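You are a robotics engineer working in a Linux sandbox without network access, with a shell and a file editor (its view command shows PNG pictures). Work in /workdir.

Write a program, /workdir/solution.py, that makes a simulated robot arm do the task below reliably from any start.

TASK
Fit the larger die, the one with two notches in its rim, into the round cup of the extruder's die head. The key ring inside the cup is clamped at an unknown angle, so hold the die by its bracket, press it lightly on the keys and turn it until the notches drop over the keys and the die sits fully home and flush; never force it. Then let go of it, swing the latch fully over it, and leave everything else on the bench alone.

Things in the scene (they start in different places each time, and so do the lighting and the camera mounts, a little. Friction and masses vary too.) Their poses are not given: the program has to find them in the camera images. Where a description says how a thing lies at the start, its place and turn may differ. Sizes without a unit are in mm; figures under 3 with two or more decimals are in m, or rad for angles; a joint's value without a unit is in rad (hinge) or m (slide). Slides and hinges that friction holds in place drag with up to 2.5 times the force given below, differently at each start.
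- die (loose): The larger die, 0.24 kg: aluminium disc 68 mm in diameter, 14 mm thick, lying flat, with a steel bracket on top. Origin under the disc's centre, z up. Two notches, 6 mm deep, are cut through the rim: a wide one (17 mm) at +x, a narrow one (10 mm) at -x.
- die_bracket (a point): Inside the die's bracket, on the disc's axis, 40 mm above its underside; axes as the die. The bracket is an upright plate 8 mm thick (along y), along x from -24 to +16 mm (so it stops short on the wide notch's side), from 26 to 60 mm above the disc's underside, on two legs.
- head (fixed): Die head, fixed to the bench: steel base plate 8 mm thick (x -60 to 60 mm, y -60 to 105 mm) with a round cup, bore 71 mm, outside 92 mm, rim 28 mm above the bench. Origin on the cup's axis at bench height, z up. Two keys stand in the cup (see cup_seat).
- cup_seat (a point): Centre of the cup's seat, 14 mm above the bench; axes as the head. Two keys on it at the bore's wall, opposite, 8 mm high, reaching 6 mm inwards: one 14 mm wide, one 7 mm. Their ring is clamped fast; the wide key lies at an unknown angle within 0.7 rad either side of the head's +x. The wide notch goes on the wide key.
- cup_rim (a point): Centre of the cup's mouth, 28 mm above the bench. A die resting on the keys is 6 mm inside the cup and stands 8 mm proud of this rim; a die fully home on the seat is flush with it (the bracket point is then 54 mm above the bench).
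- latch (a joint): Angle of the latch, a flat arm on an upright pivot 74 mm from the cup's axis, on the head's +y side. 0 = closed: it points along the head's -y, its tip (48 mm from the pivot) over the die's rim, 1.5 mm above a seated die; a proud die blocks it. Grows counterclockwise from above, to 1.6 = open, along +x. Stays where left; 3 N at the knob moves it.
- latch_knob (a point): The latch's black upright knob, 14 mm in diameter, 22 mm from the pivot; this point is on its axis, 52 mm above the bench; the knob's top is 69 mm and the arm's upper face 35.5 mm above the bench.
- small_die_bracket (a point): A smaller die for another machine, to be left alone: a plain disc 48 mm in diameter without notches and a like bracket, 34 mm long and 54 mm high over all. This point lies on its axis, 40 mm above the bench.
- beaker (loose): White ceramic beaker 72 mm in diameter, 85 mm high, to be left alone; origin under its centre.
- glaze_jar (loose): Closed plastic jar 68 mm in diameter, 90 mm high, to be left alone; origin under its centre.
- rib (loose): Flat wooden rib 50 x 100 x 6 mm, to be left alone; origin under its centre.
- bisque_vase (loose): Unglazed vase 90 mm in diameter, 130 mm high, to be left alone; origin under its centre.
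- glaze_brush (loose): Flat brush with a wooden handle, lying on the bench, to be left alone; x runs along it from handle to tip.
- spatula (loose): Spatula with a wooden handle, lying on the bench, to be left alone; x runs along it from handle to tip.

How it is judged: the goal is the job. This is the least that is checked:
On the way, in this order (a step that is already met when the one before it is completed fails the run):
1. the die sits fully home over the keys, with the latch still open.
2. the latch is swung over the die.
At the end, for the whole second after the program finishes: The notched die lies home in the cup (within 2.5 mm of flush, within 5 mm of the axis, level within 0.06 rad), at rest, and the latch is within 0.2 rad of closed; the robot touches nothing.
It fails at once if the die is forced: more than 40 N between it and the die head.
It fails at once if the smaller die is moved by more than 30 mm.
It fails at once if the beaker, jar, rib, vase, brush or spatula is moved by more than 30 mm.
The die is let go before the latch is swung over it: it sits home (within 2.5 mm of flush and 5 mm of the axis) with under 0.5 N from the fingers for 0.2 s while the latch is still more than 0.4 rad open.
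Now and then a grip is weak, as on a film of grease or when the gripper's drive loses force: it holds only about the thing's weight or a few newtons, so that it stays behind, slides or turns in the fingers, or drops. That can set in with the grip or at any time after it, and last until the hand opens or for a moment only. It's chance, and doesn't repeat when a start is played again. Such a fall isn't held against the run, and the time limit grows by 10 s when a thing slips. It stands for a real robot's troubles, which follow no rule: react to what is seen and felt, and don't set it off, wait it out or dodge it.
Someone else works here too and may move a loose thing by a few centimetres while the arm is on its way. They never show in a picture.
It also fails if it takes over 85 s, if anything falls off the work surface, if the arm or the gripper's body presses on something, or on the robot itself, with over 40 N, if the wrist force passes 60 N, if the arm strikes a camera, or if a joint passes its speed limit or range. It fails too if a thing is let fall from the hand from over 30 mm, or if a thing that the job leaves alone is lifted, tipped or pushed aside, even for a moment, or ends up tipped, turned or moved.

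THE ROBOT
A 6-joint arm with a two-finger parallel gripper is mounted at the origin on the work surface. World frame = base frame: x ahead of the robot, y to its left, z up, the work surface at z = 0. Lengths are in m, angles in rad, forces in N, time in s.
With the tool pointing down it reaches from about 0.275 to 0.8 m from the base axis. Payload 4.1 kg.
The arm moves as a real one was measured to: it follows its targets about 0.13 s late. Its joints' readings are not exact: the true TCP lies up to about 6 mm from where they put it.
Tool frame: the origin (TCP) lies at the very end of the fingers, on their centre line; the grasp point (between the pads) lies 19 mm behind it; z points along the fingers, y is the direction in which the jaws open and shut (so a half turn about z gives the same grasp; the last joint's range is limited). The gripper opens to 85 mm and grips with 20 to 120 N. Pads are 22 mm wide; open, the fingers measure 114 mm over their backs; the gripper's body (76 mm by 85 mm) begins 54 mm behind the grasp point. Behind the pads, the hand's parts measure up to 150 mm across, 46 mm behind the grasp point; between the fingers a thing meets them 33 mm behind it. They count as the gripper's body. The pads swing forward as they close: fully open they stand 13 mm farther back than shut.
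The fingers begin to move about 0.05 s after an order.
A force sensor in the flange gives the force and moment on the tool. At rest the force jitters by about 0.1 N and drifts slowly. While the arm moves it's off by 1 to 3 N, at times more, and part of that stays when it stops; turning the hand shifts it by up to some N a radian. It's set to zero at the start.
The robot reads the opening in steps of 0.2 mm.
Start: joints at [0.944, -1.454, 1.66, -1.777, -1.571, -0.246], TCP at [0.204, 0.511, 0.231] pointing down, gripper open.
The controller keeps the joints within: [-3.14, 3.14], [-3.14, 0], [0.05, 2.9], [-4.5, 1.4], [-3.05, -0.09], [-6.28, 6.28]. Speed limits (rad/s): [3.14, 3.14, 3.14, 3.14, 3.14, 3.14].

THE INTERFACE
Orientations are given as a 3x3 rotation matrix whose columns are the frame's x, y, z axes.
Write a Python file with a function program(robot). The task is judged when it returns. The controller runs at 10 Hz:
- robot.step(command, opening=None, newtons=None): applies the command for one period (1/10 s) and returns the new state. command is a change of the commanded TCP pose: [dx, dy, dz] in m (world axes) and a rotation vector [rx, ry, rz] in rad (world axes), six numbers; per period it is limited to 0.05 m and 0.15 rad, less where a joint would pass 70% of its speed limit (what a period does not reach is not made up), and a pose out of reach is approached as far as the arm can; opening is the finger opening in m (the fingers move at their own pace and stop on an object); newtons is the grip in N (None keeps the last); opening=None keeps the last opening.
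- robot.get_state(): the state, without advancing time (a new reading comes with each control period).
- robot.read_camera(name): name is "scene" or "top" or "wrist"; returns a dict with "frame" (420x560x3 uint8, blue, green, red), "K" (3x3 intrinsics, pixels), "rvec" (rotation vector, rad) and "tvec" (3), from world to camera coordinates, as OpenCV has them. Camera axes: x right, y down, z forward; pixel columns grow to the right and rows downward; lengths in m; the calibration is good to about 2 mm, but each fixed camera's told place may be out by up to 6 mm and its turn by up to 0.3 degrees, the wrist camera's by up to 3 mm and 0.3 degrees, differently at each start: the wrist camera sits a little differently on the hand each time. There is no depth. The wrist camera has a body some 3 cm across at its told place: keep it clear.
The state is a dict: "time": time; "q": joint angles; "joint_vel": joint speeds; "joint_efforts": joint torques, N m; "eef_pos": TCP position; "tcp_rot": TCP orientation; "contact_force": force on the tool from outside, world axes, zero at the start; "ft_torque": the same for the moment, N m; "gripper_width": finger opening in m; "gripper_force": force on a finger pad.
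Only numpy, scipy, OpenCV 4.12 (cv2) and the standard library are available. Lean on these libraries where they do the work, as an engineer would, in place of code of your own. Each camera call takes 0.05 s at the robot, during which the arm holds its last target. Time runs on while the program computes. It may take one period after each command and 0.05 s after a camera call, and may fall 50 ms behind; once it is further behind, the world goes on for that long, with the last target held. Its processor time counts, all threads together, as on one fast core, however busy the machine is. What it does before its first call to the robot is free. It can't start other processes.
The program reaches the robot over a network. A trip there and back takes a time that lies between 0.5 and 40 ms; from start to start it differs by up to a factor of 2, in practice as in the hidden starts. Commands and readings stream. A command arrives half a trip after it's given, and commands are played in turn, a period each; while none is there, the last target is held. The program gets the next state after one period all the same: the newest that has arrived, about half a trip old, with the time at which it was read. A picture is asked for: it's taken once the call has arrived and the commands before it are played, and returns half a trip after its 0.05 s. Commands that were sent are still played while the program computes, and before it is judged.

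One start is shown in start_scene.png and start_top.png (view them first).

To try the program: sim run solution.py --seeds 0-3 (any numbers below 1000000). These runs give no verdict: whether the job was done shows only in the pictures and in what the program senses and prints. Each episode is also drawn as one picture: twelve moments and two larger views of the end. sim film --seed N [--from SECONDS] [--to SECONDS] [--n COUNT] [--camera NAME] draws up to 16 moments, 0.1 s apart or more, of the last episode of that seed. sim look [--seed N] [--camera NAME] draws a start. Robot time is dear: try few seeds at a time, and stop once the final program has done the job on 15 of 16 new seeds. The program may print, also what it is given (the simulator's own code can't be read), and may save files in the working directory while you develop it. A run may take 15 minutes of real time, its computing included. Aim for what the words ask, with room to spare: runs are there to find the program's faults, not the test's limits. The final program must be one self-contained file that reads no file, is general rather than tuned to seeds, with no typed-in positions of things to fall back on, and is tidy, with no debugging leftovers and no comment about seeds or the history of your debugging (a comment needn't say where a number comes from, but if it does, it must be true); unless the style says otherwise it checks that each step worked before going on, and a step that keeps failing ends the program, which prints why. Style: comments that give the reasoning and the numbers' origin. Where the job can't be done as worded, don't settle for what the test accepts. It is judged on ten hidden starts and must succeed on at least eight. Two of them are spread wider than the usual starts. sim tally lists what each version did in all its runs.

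View /workdir/start_scene.png

View /workdir/start_top.png

```bash
cd /workdir; ls -la; sim --help; sim run --help; sim look --help; sim film --help; python3 -c "import sys;print(sys.version)"; nproc
```

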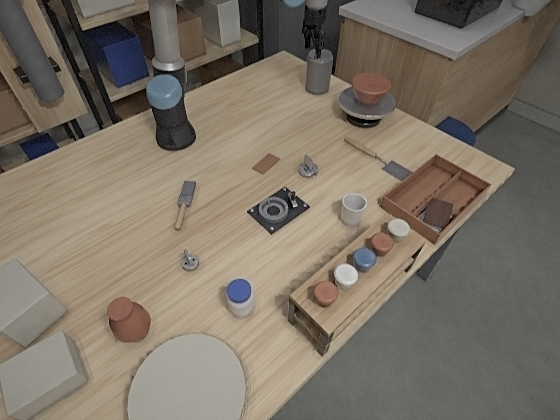

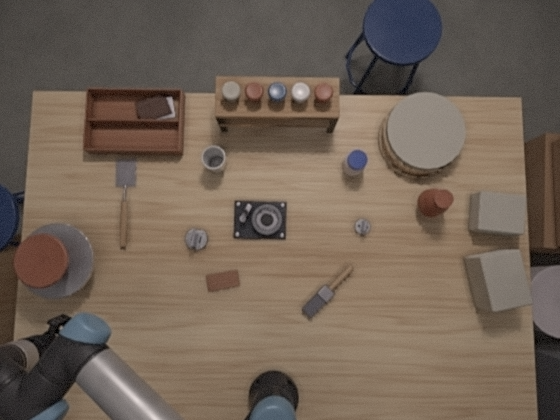

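```text
total 668
drwxr-xr-x  3 agent agent   4096 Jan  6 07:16 .
drwxr-xr-x 23 root  root    4096 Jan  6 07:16 ..
drwxr-xr-x  2 agent agent   4096 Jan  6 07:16 pics
-rw-r--r--  1 agent agent 338080 Jan  1  1970 start_scene.png
-rw-r--r--  1 agent agent 329609 Jan  1  1970 start_top.png
usage: sim [-h] {run,look,film,tally} ...

positional arguments:
  {run,look,film,tally}

options:
  -h, --help            show this help message and exit
usage: sim run [-h] [--seeds SEEDS] [--film] program

positional arguments:
  program

options:
  -h, --help     show this help message and exit
  --seeds SEEDS
  --film
usage: sim look [-h] [--seed SEED] [--camera CAMERA]

options:
  -h, --help       show this help message and exit
  --seed SEED
  --camera CAMERA
usage: sim film [-h] [--seed SEED] [--from START] [--to STOP] [--n N]
                [--camera CAMERA]

options:
  -h, --help       show this help message and exit
  --seed SEED
  --from START
  --to STOP
  --n N
  --camera CAMERA
3.13.15 (main, Aug  5 2026, 12:25:43) [GCC 15.3.0]
4
```

```bash
cd /workdir; for s in 0 1 2 3 4 5 6 7; do sim look --seed $s --camera top; done; sim look --seed 0 --camera wrist; ls pics; sim tally
```

```text
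picture: /workdir/pics/look_1.png
picture: /workdir/pics/look_2.png
picture: /workdir/pics/look_3.png
picture: /workdir/pics/look_4.png
picture: /workdir/pics/look_5.png
picture: /workdir/pics/look_6.png
picture: /workdir/pics/look_7.png
picture: /workdir/pics/look_8.png
picture: /workdir/pics/look_9.png
look_1.png
look_2.png
look_3.png
look_4.png
look_5.png
look_6.png
look_7.png
look_8.png
look_9.png
no runs yet
```

```bash
cd /workdir; python3 -c "
import cv2,numpy as np
im=[cv2.imread(f'pics/look_{i}.png') for i in range(1,10)]
print([i.shape for i in im])
im=[cv2.resize(i,(560,420)) for i in im]
cv2.imwrite('m.png',np.vstack([np.hstack(im[i*3:i*3+3]) for i in range(3)]))"
```

View /workdir/m.png

```text
[(420, 560, 3), (420, 560, 3), (420, 560, 3), (420, 560, 3), (420, 560, 3), (420, 560, 3), (420, 560, 3), (420, 560, 3), (420, 560, 3)]
```

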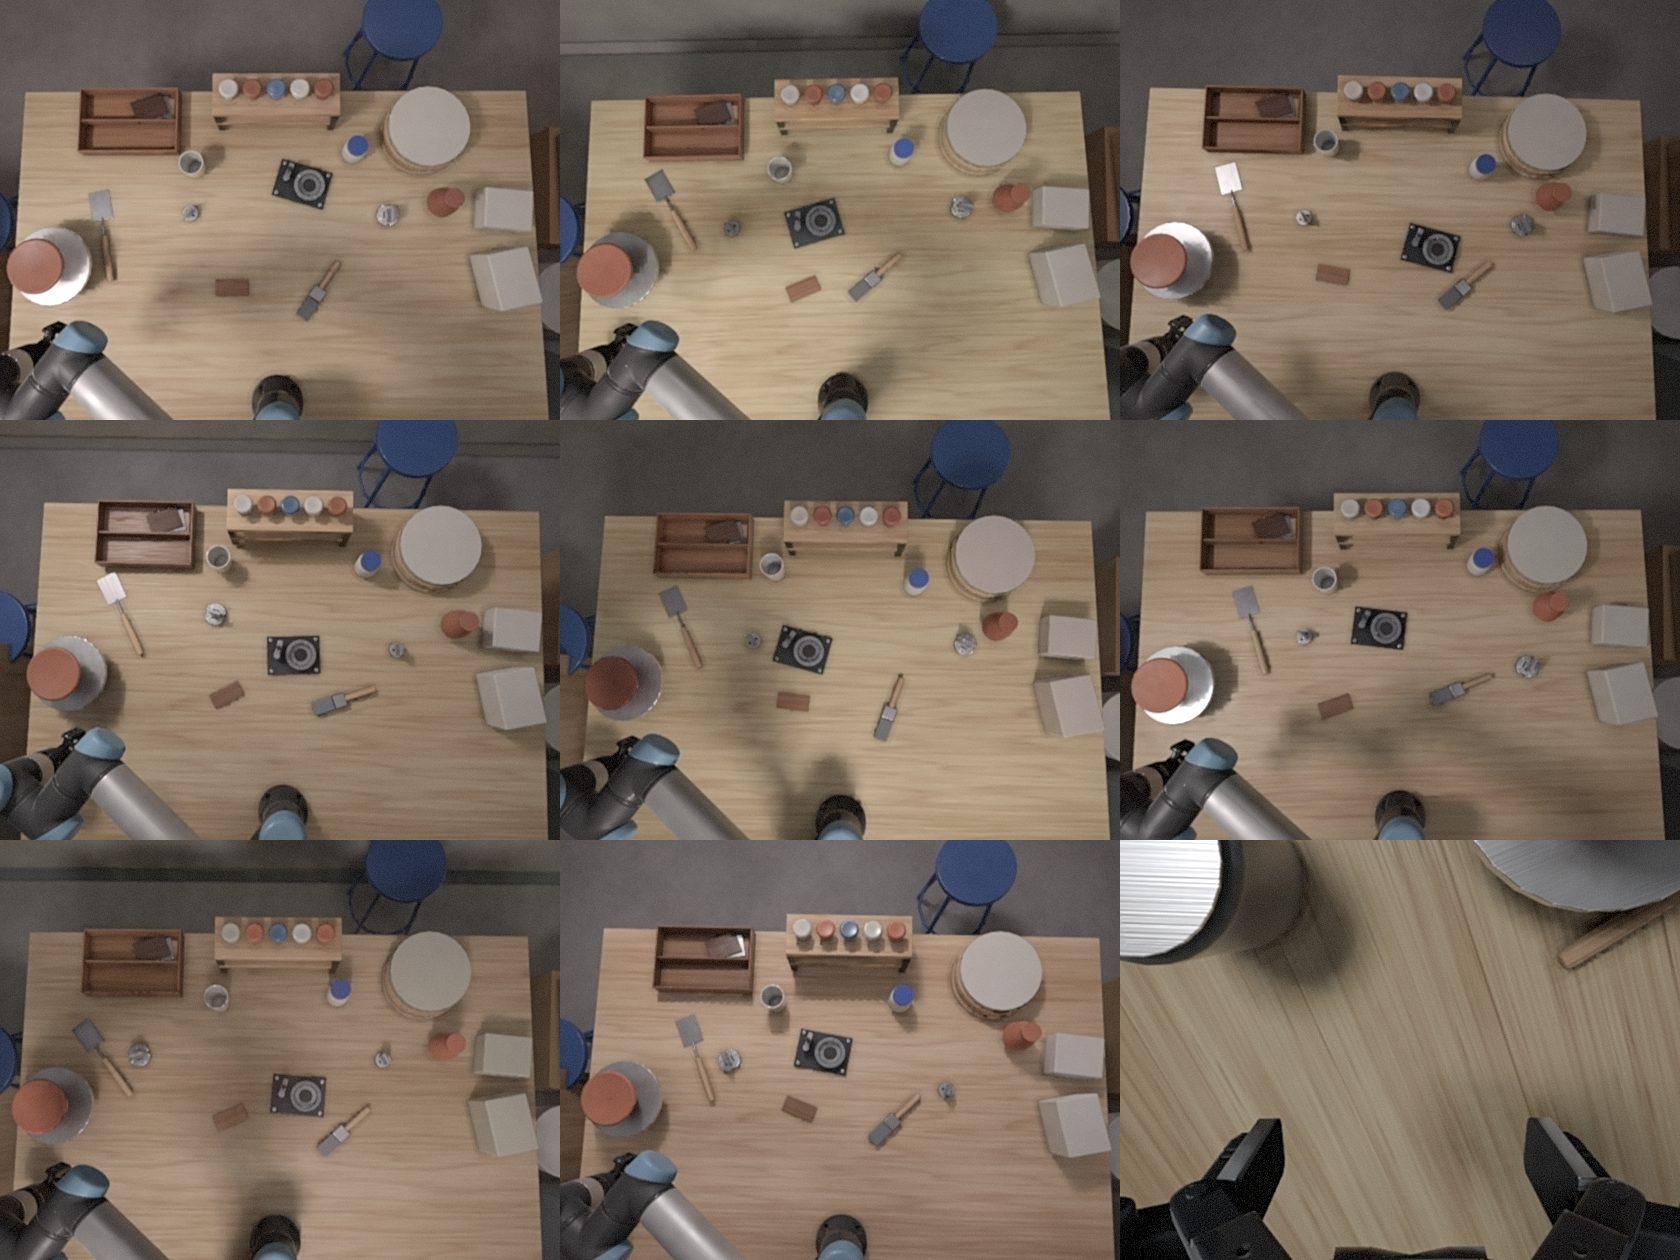

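```bash
cd /workdir; mkdir -p data; cat > grab.py <<'E'
import numpy as np, pickle, time, os
def program(robot):
    d={n:robot.read_camera(n) for n in ('top','scene','wrist')}
    d['state']=robot.get_state()
    n=len([f for f in os.listdir('data') if f.startswith('start')])
    pickle.dump(d,open(f'data/start_{time.time_ns()}.pkl','wb'))
    import cv2
    np.set_printoptions(precision=4,suppress=True)
    s=d['state'];print(s)
    for k in ('top','scene','wrist'):
        R=cv2.Rodrigues(np.array(d[k]['rvec']))[0];c=-R.T@np.ravel(d[k]['tvec'])
        print(k,d[k]['K'],c,R.T)
    print(np.array(s['tcp_rot']).T@(c-s['eef_pos']),np.array(s['tcp_rot']).T@R.T)
E
time sim run grab.py --seeds 0-1; ls data pics
```

```text
seed 0: ran (1.49 s)
  peaks (forces smoothed over 0.04 s; joint_speed as a share of its limit): {'wrist_N': 0.01, 'joint_speed': 0.0}
  printed:
    {'time': 0.1833, 'q': array([ 0.9439, -1.4535,  1.66  , -1.7773, -1.5708, -0.2461]), 'joint_vel': array([-0.0001, -0.0004,  0.0005,  0.0002, -0.0002, -0.0001]), 'joint_efforts': array([ -0.0179, -28.2366, -22.6517,  -2.4864,  -0.0336,   0.0299]), 'eef_pos': array([0.2044, 0.5106, 0.2313]), 'tcp_rot': array([[ 0.3717,  0.9284,  0.    ],
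           [ 0.9284, -0.3717,  0.    ],
           [ 0.    ,  0.    , -1.    ]]), 'contact_force': array([0.062 , 0.1134, 0.0078]), 'ft_torque': array([-0.    ,  0.0026, -0.0002]), 'gripper_force': 0.0, 'gripper_width': 0.085461}
    top [[389.5012   0.     277.363 ]
     [  0.     389.5012 219.0262]
     [  0.       0.       1.    ]] [0.423  0.0013 1.197 ] [[-0.0073 -0.995   0.0992]
     [-1.      0.0071 -0.0027]
     [ 0.002  -0.0992 -0.9951]]
    scene [[355.8308   0.     269.4799]
     [  0.     355.8308 207.1373]
     [  0.       0.       1.    ]] [ 1.0429 -0.4398  0.9033] [[ 0.6549  0.5869 -0.4761]
     [ 0.7557 -0.5068  0.4148]
     [ 0.0021 -0.6314 -0.7754]]
    wrist [[408.6857   0.     277.7426]
     [  0.     408.6857 201.8164]
     [  0.       0.       1.    ]] [0.2303 0.5783 0.3735] [[ 0.928  -0.3569 -0.107 ]
     [-0.3726 -0.8891 -0.2659]
     [-0.0002  0.2866 -0.958 ]]
    [ 0.0725 -0.0011 -0.1422] [[-0.0011 -0.958  -0.2866]
     [ 1.     -0.001  -0.0005]
     [ 0.0002 -0.2866  0.958 ]]
seed 1: ran (1.48 s)
  peaks (forces smoothed over 0.04 s; joint_speed as a share of its limit): {'wrist_N': 0.01, 'joint_speed': 0.0}
  printed:
    {'time': 0.1833, 'q': array([ 0.9439, -1.4535,  1.66  , -1.7773, -1.5708, -0.2461]), 'joint_vel': array([ 0.0001,  0.    ,  0.0001,  0.0001, -0.0009,  0.0002]), 'joint_efforts': array([ -0.0359, -28.2738, -22.6203,  -2.5718,  -0.0924,   0.081 ]), 'eef_pos': array([0.2044, 0.5106, 0.2313]), 'tcp_rot': array([[ 0.3717,  0.9284,  0.    ],
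           [ 0.9284, -0.3717,  0.    ],
           [ 0.    ,  0.    , -1.    ]]), 'contact_force': array([0.05  , 0.056 , 0.0562]), 'ft_torque': array([-0.0056, -0.0014, -0.0019]), 'gripper_force': 0.0, 'gripper_width': 0.085461}
    top [[389.5012   0.     277.363 ]
     [  0.     389.5012 219.0262]
     [  0.       0.       1.    ]] [0.4055 0.0119 1.2181] [[-0.0201 -0.9939  0.1086]
     [-0.9998  0.0203  0.0007]
     [-0.0029 -0.1086 -0.9941]]
    scene [[355.8308   0.     269.4799]
     [  0.     355.8308 207.1373]
     [  0.       0.       1.    ]] [ 1.0457 -0.4613  0.865 ] [[ 0.6737  0.5596 -0.4826]
     [ 0.739  -0.5038  0.4473]
     [ 0.0072 -0.658  -0.753 ]]
    wrist [[408.6857   0.     277.7426]
     [  0.     408.6857 201.8164]
     [  0.       0.       1.    ]] [0.2303 0.5783 0.3735] [[ 0.928  -0.3569 -0.107 ]
     [-0.3726 -0.8891 -0.2659]
     [-0.0002  0.2866 -0.958 ]]
    [ 0.0725 -0.0011 -0.1422] [[-0.0011 -0.958  -0.2867]
     [ 1.     -0.0009 -0.0005]
     [ 0.0002 -0.2867  0.958 ]]
2 run
data:
start_1799219838654517563.pkl
start_1799219838924145436.pkl

pics:
look_1.png
look_2.png
look_3.png
look_4.png
look_5.png
look_6.png
look_7.png
look_8.png
look_9.png

real	0m2.388s
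user	0m0.013s
sys	0m0.013s
```

```bash
cd /workdir; cat > rect.py <<'E'
import cv2,numpy as np,pickle,glob
out=[]
for f in sorted(glob.glob('data/start*')):
    d=pickle.load(open(f,'rb'))
    row=[]
    for n in ('top','scene'):
        c=d[n]
        xs=np.arange(0.85,0.2,-0.001);ys=np.arange(0.5,-0.5,-0.001)
        Y,X=np.meshgrid(ys,xs)
        P=np.stack([X,Y,0*X+0.01],-1)
        R=cv2.Rodrigues(np.array(c['rvec']))[0]
        p=(P@R.T+np.ravel(c['tvec']))@np.array(c['K']).T
        row.append(cv2.remap(c['frame'],(p[...,0]/p[...,2]).astype('f4'),(p[...,1]/p[...,2]).astype('f4'),cv2.INTER_CUBIC))
    out.append(np.hstack(row))
cv2.imwrite('m.png',np.vstack(out))
E
python3 rect.py
```

View /workdir/m.png

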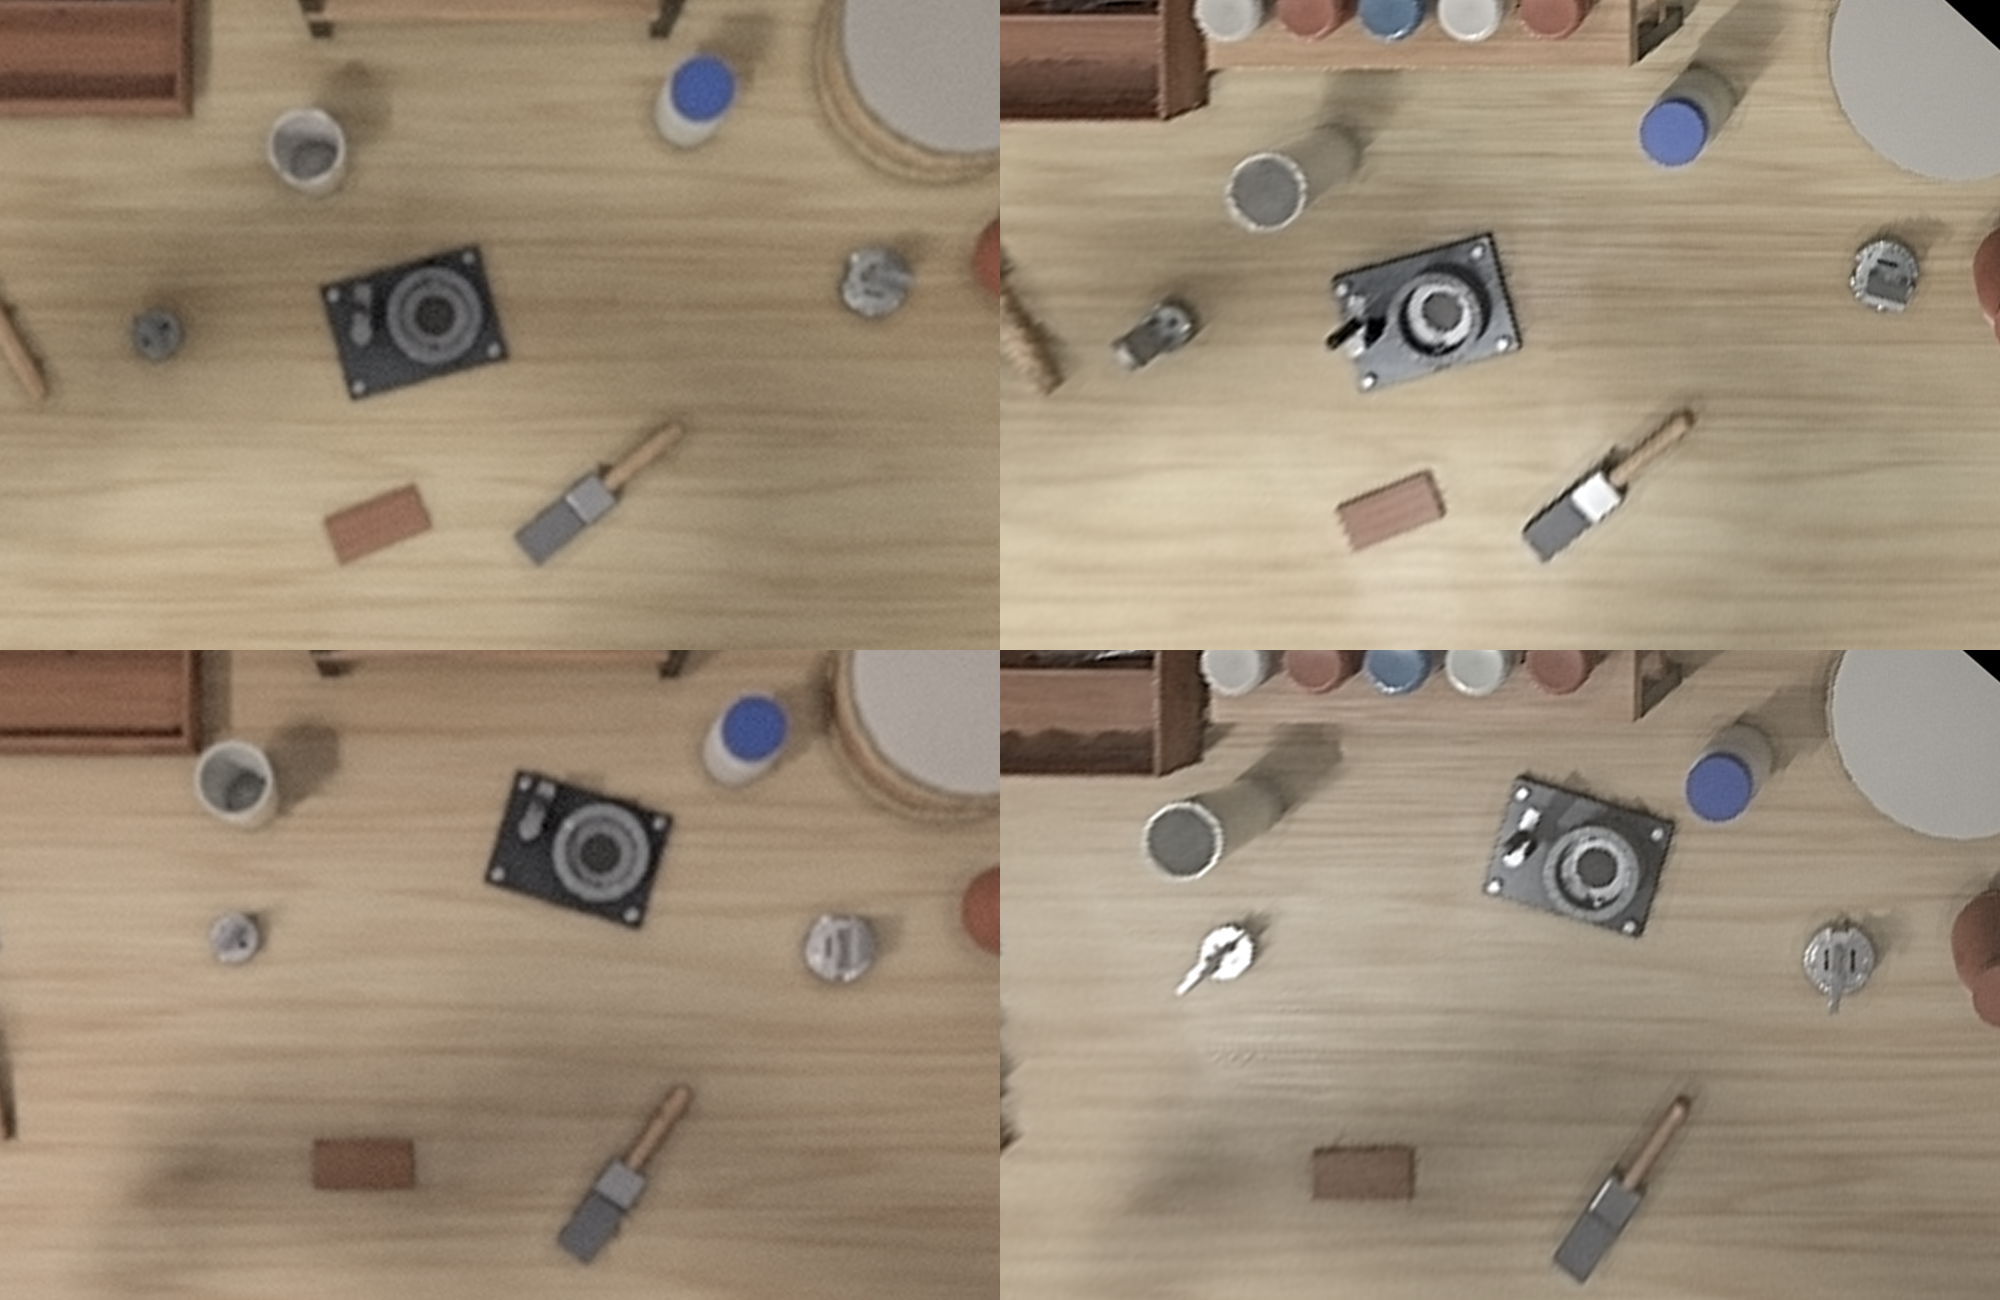

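```bash
cd /workdir; cat > lib0.py <<'E'
import numpy as np, cv2
from scipy.spatial.transform import Rotation
def wrap(a): return (a+np.pi)%(2*np.pi)-np.pi
def rz(a): return np.array([[np.cos(a),-np.sin(a),0],[np.sin(a),np.cos(a),0],[0,0,1]])
def down(y): return rz(y)@np.diag([1.,-1,-1])
class View:
    def __init__(s,c):
        s.img=c['frame'];s.K=np.array(c['K'],float);s.R=cv2.Rodrigues(np.array(c['rvec'],float))[0];s.t=np.ravel(c['tvec']).astype(float);s.eye=-s.R.T@s.t
    def project(s,P):
        p=(P@s.R.T+s.t)@s.K.T
        return p[...,:2]/p[...,2:]
    def plan(s,x0,y0,nx,ny,step,z,img=None):
        X,Y=np.meshgrid(x0+step*np.arange(nx),y0+step*np.arange(ny))
        uv=s.project(np.stack([X,Y,0*X+z],-1)).astype('f4')
        return cv2.remap(s.img if img is None else img,uv,None,cv2.INTER_LINEAR,borderMode=cv2.BORDER_REPLICATE)
X0,Y0,ST,NX,NY=0.2,-0.6,0.003,210,400
def maps(v):
    p=v.plan(X0,Y0,NX,NY,ST,0.012).astype('f4')+1
    p=cv2.GaussianBlur(p,(0,0),0.7)
    warm=np.log(p[...,2]/p[...,0]);lum=p.mean(2)
    w0=np.median(warm)
    grey=np.clip((0.8-warm/w0)/0.4,0,1)
    dark=np.clip((0.65-lum/np.median(lum))/0.25,0,1)
    return grey.astype('f4'),dark.astype('f4')
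def coarse(top,scene):
    g,d=maps(top);g2,_=maps(scene)
    a=np.arange(-45,46)*ST;X,Y=np.meshgrid(a,a)
    best=(-9,)
    for yaw in np.arange(-np.pi,np.pi,np.pi/24):
        x=X*np.cos(yaw)+Y*np.sin(yaw);y=-X*np.sin(yaw)+Y*np.cos(yaw)
        o=np.maximum(abs(x)-.06,abs(y-.0225)-.0825);r=np.hypot(x,y)
        pl=(o<0)&(r>.048);out=(o>0)&(o<.015);cup=(r>.022)&(r<.045)
        k=pl/pl.sum()-0.7*out/out.sum()-0.3*cup/cup.sum()
        s=cv2.filter2D(d,-1,k.astype('f4'))
        _,m,_,l=cv2.minMaxLoc(s)
        if m>best[0]:best=(m,X0+l[0]*ST,Y0+l[1]*ST,yaw)
    r=np.hypot(X,Y)[27:-27,27:-27]
    i=(r<.033);o=(r>.038)&(r<.052)
    k=(i/i.sum()-o/o.sum()).astype('f4')
    s1=cv2.filter2D(g,-1,k);s2=cv2.filter2D(g2,-1,k);s=(s1+s2)/2
    c=[]
    for n in range(4):
        _,m,_,l=cv2.minMaxLoc(s);c.append((round(m,2),round(X0+l[0]*ST,3),round(Y0+l[1]*ST,3),round(float(s1[l[1],l[0]]),2),round(float(s2[l[1],l[0]]),2)));cv2.circle(s,l,20,-1,-1)
    return best,c
class Arm:
    def __init__(s,robot):
        s.r=robot;s.s=robot.get_state();s.p=np.array(s.s['eef_pos']);R=np.array(s.s['tcp_rot']);s.yaw=np.arctan2(R[1,0],R[0,0]);s.log=[]
    def step(s,p=None,yaw=None,**k):
        p=s.p if p is None else np.array(p,float);yaw=s.yaw if yaw is None else yaw
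        s.s=s.r.step([*(p-s.p),0,0,yaw-s.yaw],**k);s.p=p;s.yaw=yaw
        s.log.append((s.p.copy(),s.yaw,s.s))
    def move(s,p,yaw=None,v=0.3,settle=4,**k):
        p=np.array(p,float);yaw=s.yaw if yaw is None else yaw
        p0,y0=s.p,s.yaw
        n=int(max(np.linalg.norm(p-p0)/v*15,abs(yaw-y0)/1.2*15,3))+1
        for i in range(1,n+1):
            u=i/n;u=u*u*(3-2*u);s.step(p0+u*(p-p0),y0+u*(yaw-y0),**k)
        for i in range(settle):s.step(**k)
E
cat > t.py <<'E'
from lib0 import *
import pickle,glob,time
for f in sorted(glob.glob('data/start*')):
    d=pickle.load(open(f,'rb'));t=time.time();print(coarse(View(d['top']),View(d['scene'])),time.time()-t)
E
python3 t.py
cat > ex1.py <<'E'
import sys;sys.path.insert(0,'/workdir')
E
cat > body1.py <<'E'
import pickle,time
def program(robot):
    D={n:robot.read_camera(n) for n in ('top','scene')}
    h,c=coarse(View(D['top']),View(D['scene']));print(h,c)
    a=Arm(robot);D['shots']=[];D['h']=h;D['c']=c
    def shot(tag):
        D['shots'].append((tag,robot.read_camera('wrist'),robot.get_state()));print(tag,a.s['time'],np.round((a.s['eef_pos']-a.p)*1000,2),a.s['contact_force'].round(2))
    def look(xy,yaw,z,off,tag):
        a.move([xy[0]-off*np.cos(yaw),xy[1]-off*np.sin(yaw),z],yaw);shot(tag)
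    a.move([h[1]-.03,h[2],.2],h[3],settle=0)
    look(h[1:3],h[3],.12,.03,'head')
    look(h[1:3],h[3],.085,.05,'head')
    look(h[1:3],h[3]+1.57,.085,.05,'head')
    a.move(a.p+[0,0,.08],0,settle=0)
    look(c[0][1:3],0,.16,.03,'die')
    look(c[0][1:3],0,.10,.03,'die')
    look(c[0][1:3],1.57,.10,.03,'die')
    D['log']=a.log
    pickle.dump(D,open(f'data/ex1_{time.time_ns()}.pkl','wb'))
E
cat lib0.py body1.py > ex1.py
```

```text
((0.6198174357414246, 0.536, 0.06600000000000006, np.float64(0.2617993877991456)), [(0.85, 0.572, -0.378, 0.87, 0.84), (0.61, 0.344, -0.084, 0.58, 0.63), (0.58, 0.734, -0.186, 0.55, 0.61), (0.51, 0.653, 0.552, 0.38, 0.64)]) 0.1480414867401123
((0.6864144802093506, 0.647, -0.09899999999999998, np.float64(-0.2617993877991527)), [(0.87, 0.548, -0.339, 0.91, 0.83), (0.6, 0.602, 0.543, 0.67, 0.54), (0.55, 0.551, 0.273, 0.51, 0.6), (0.52, 0.284, -0.099, 0.49, 0.54)]) 0.14411640167236328
```

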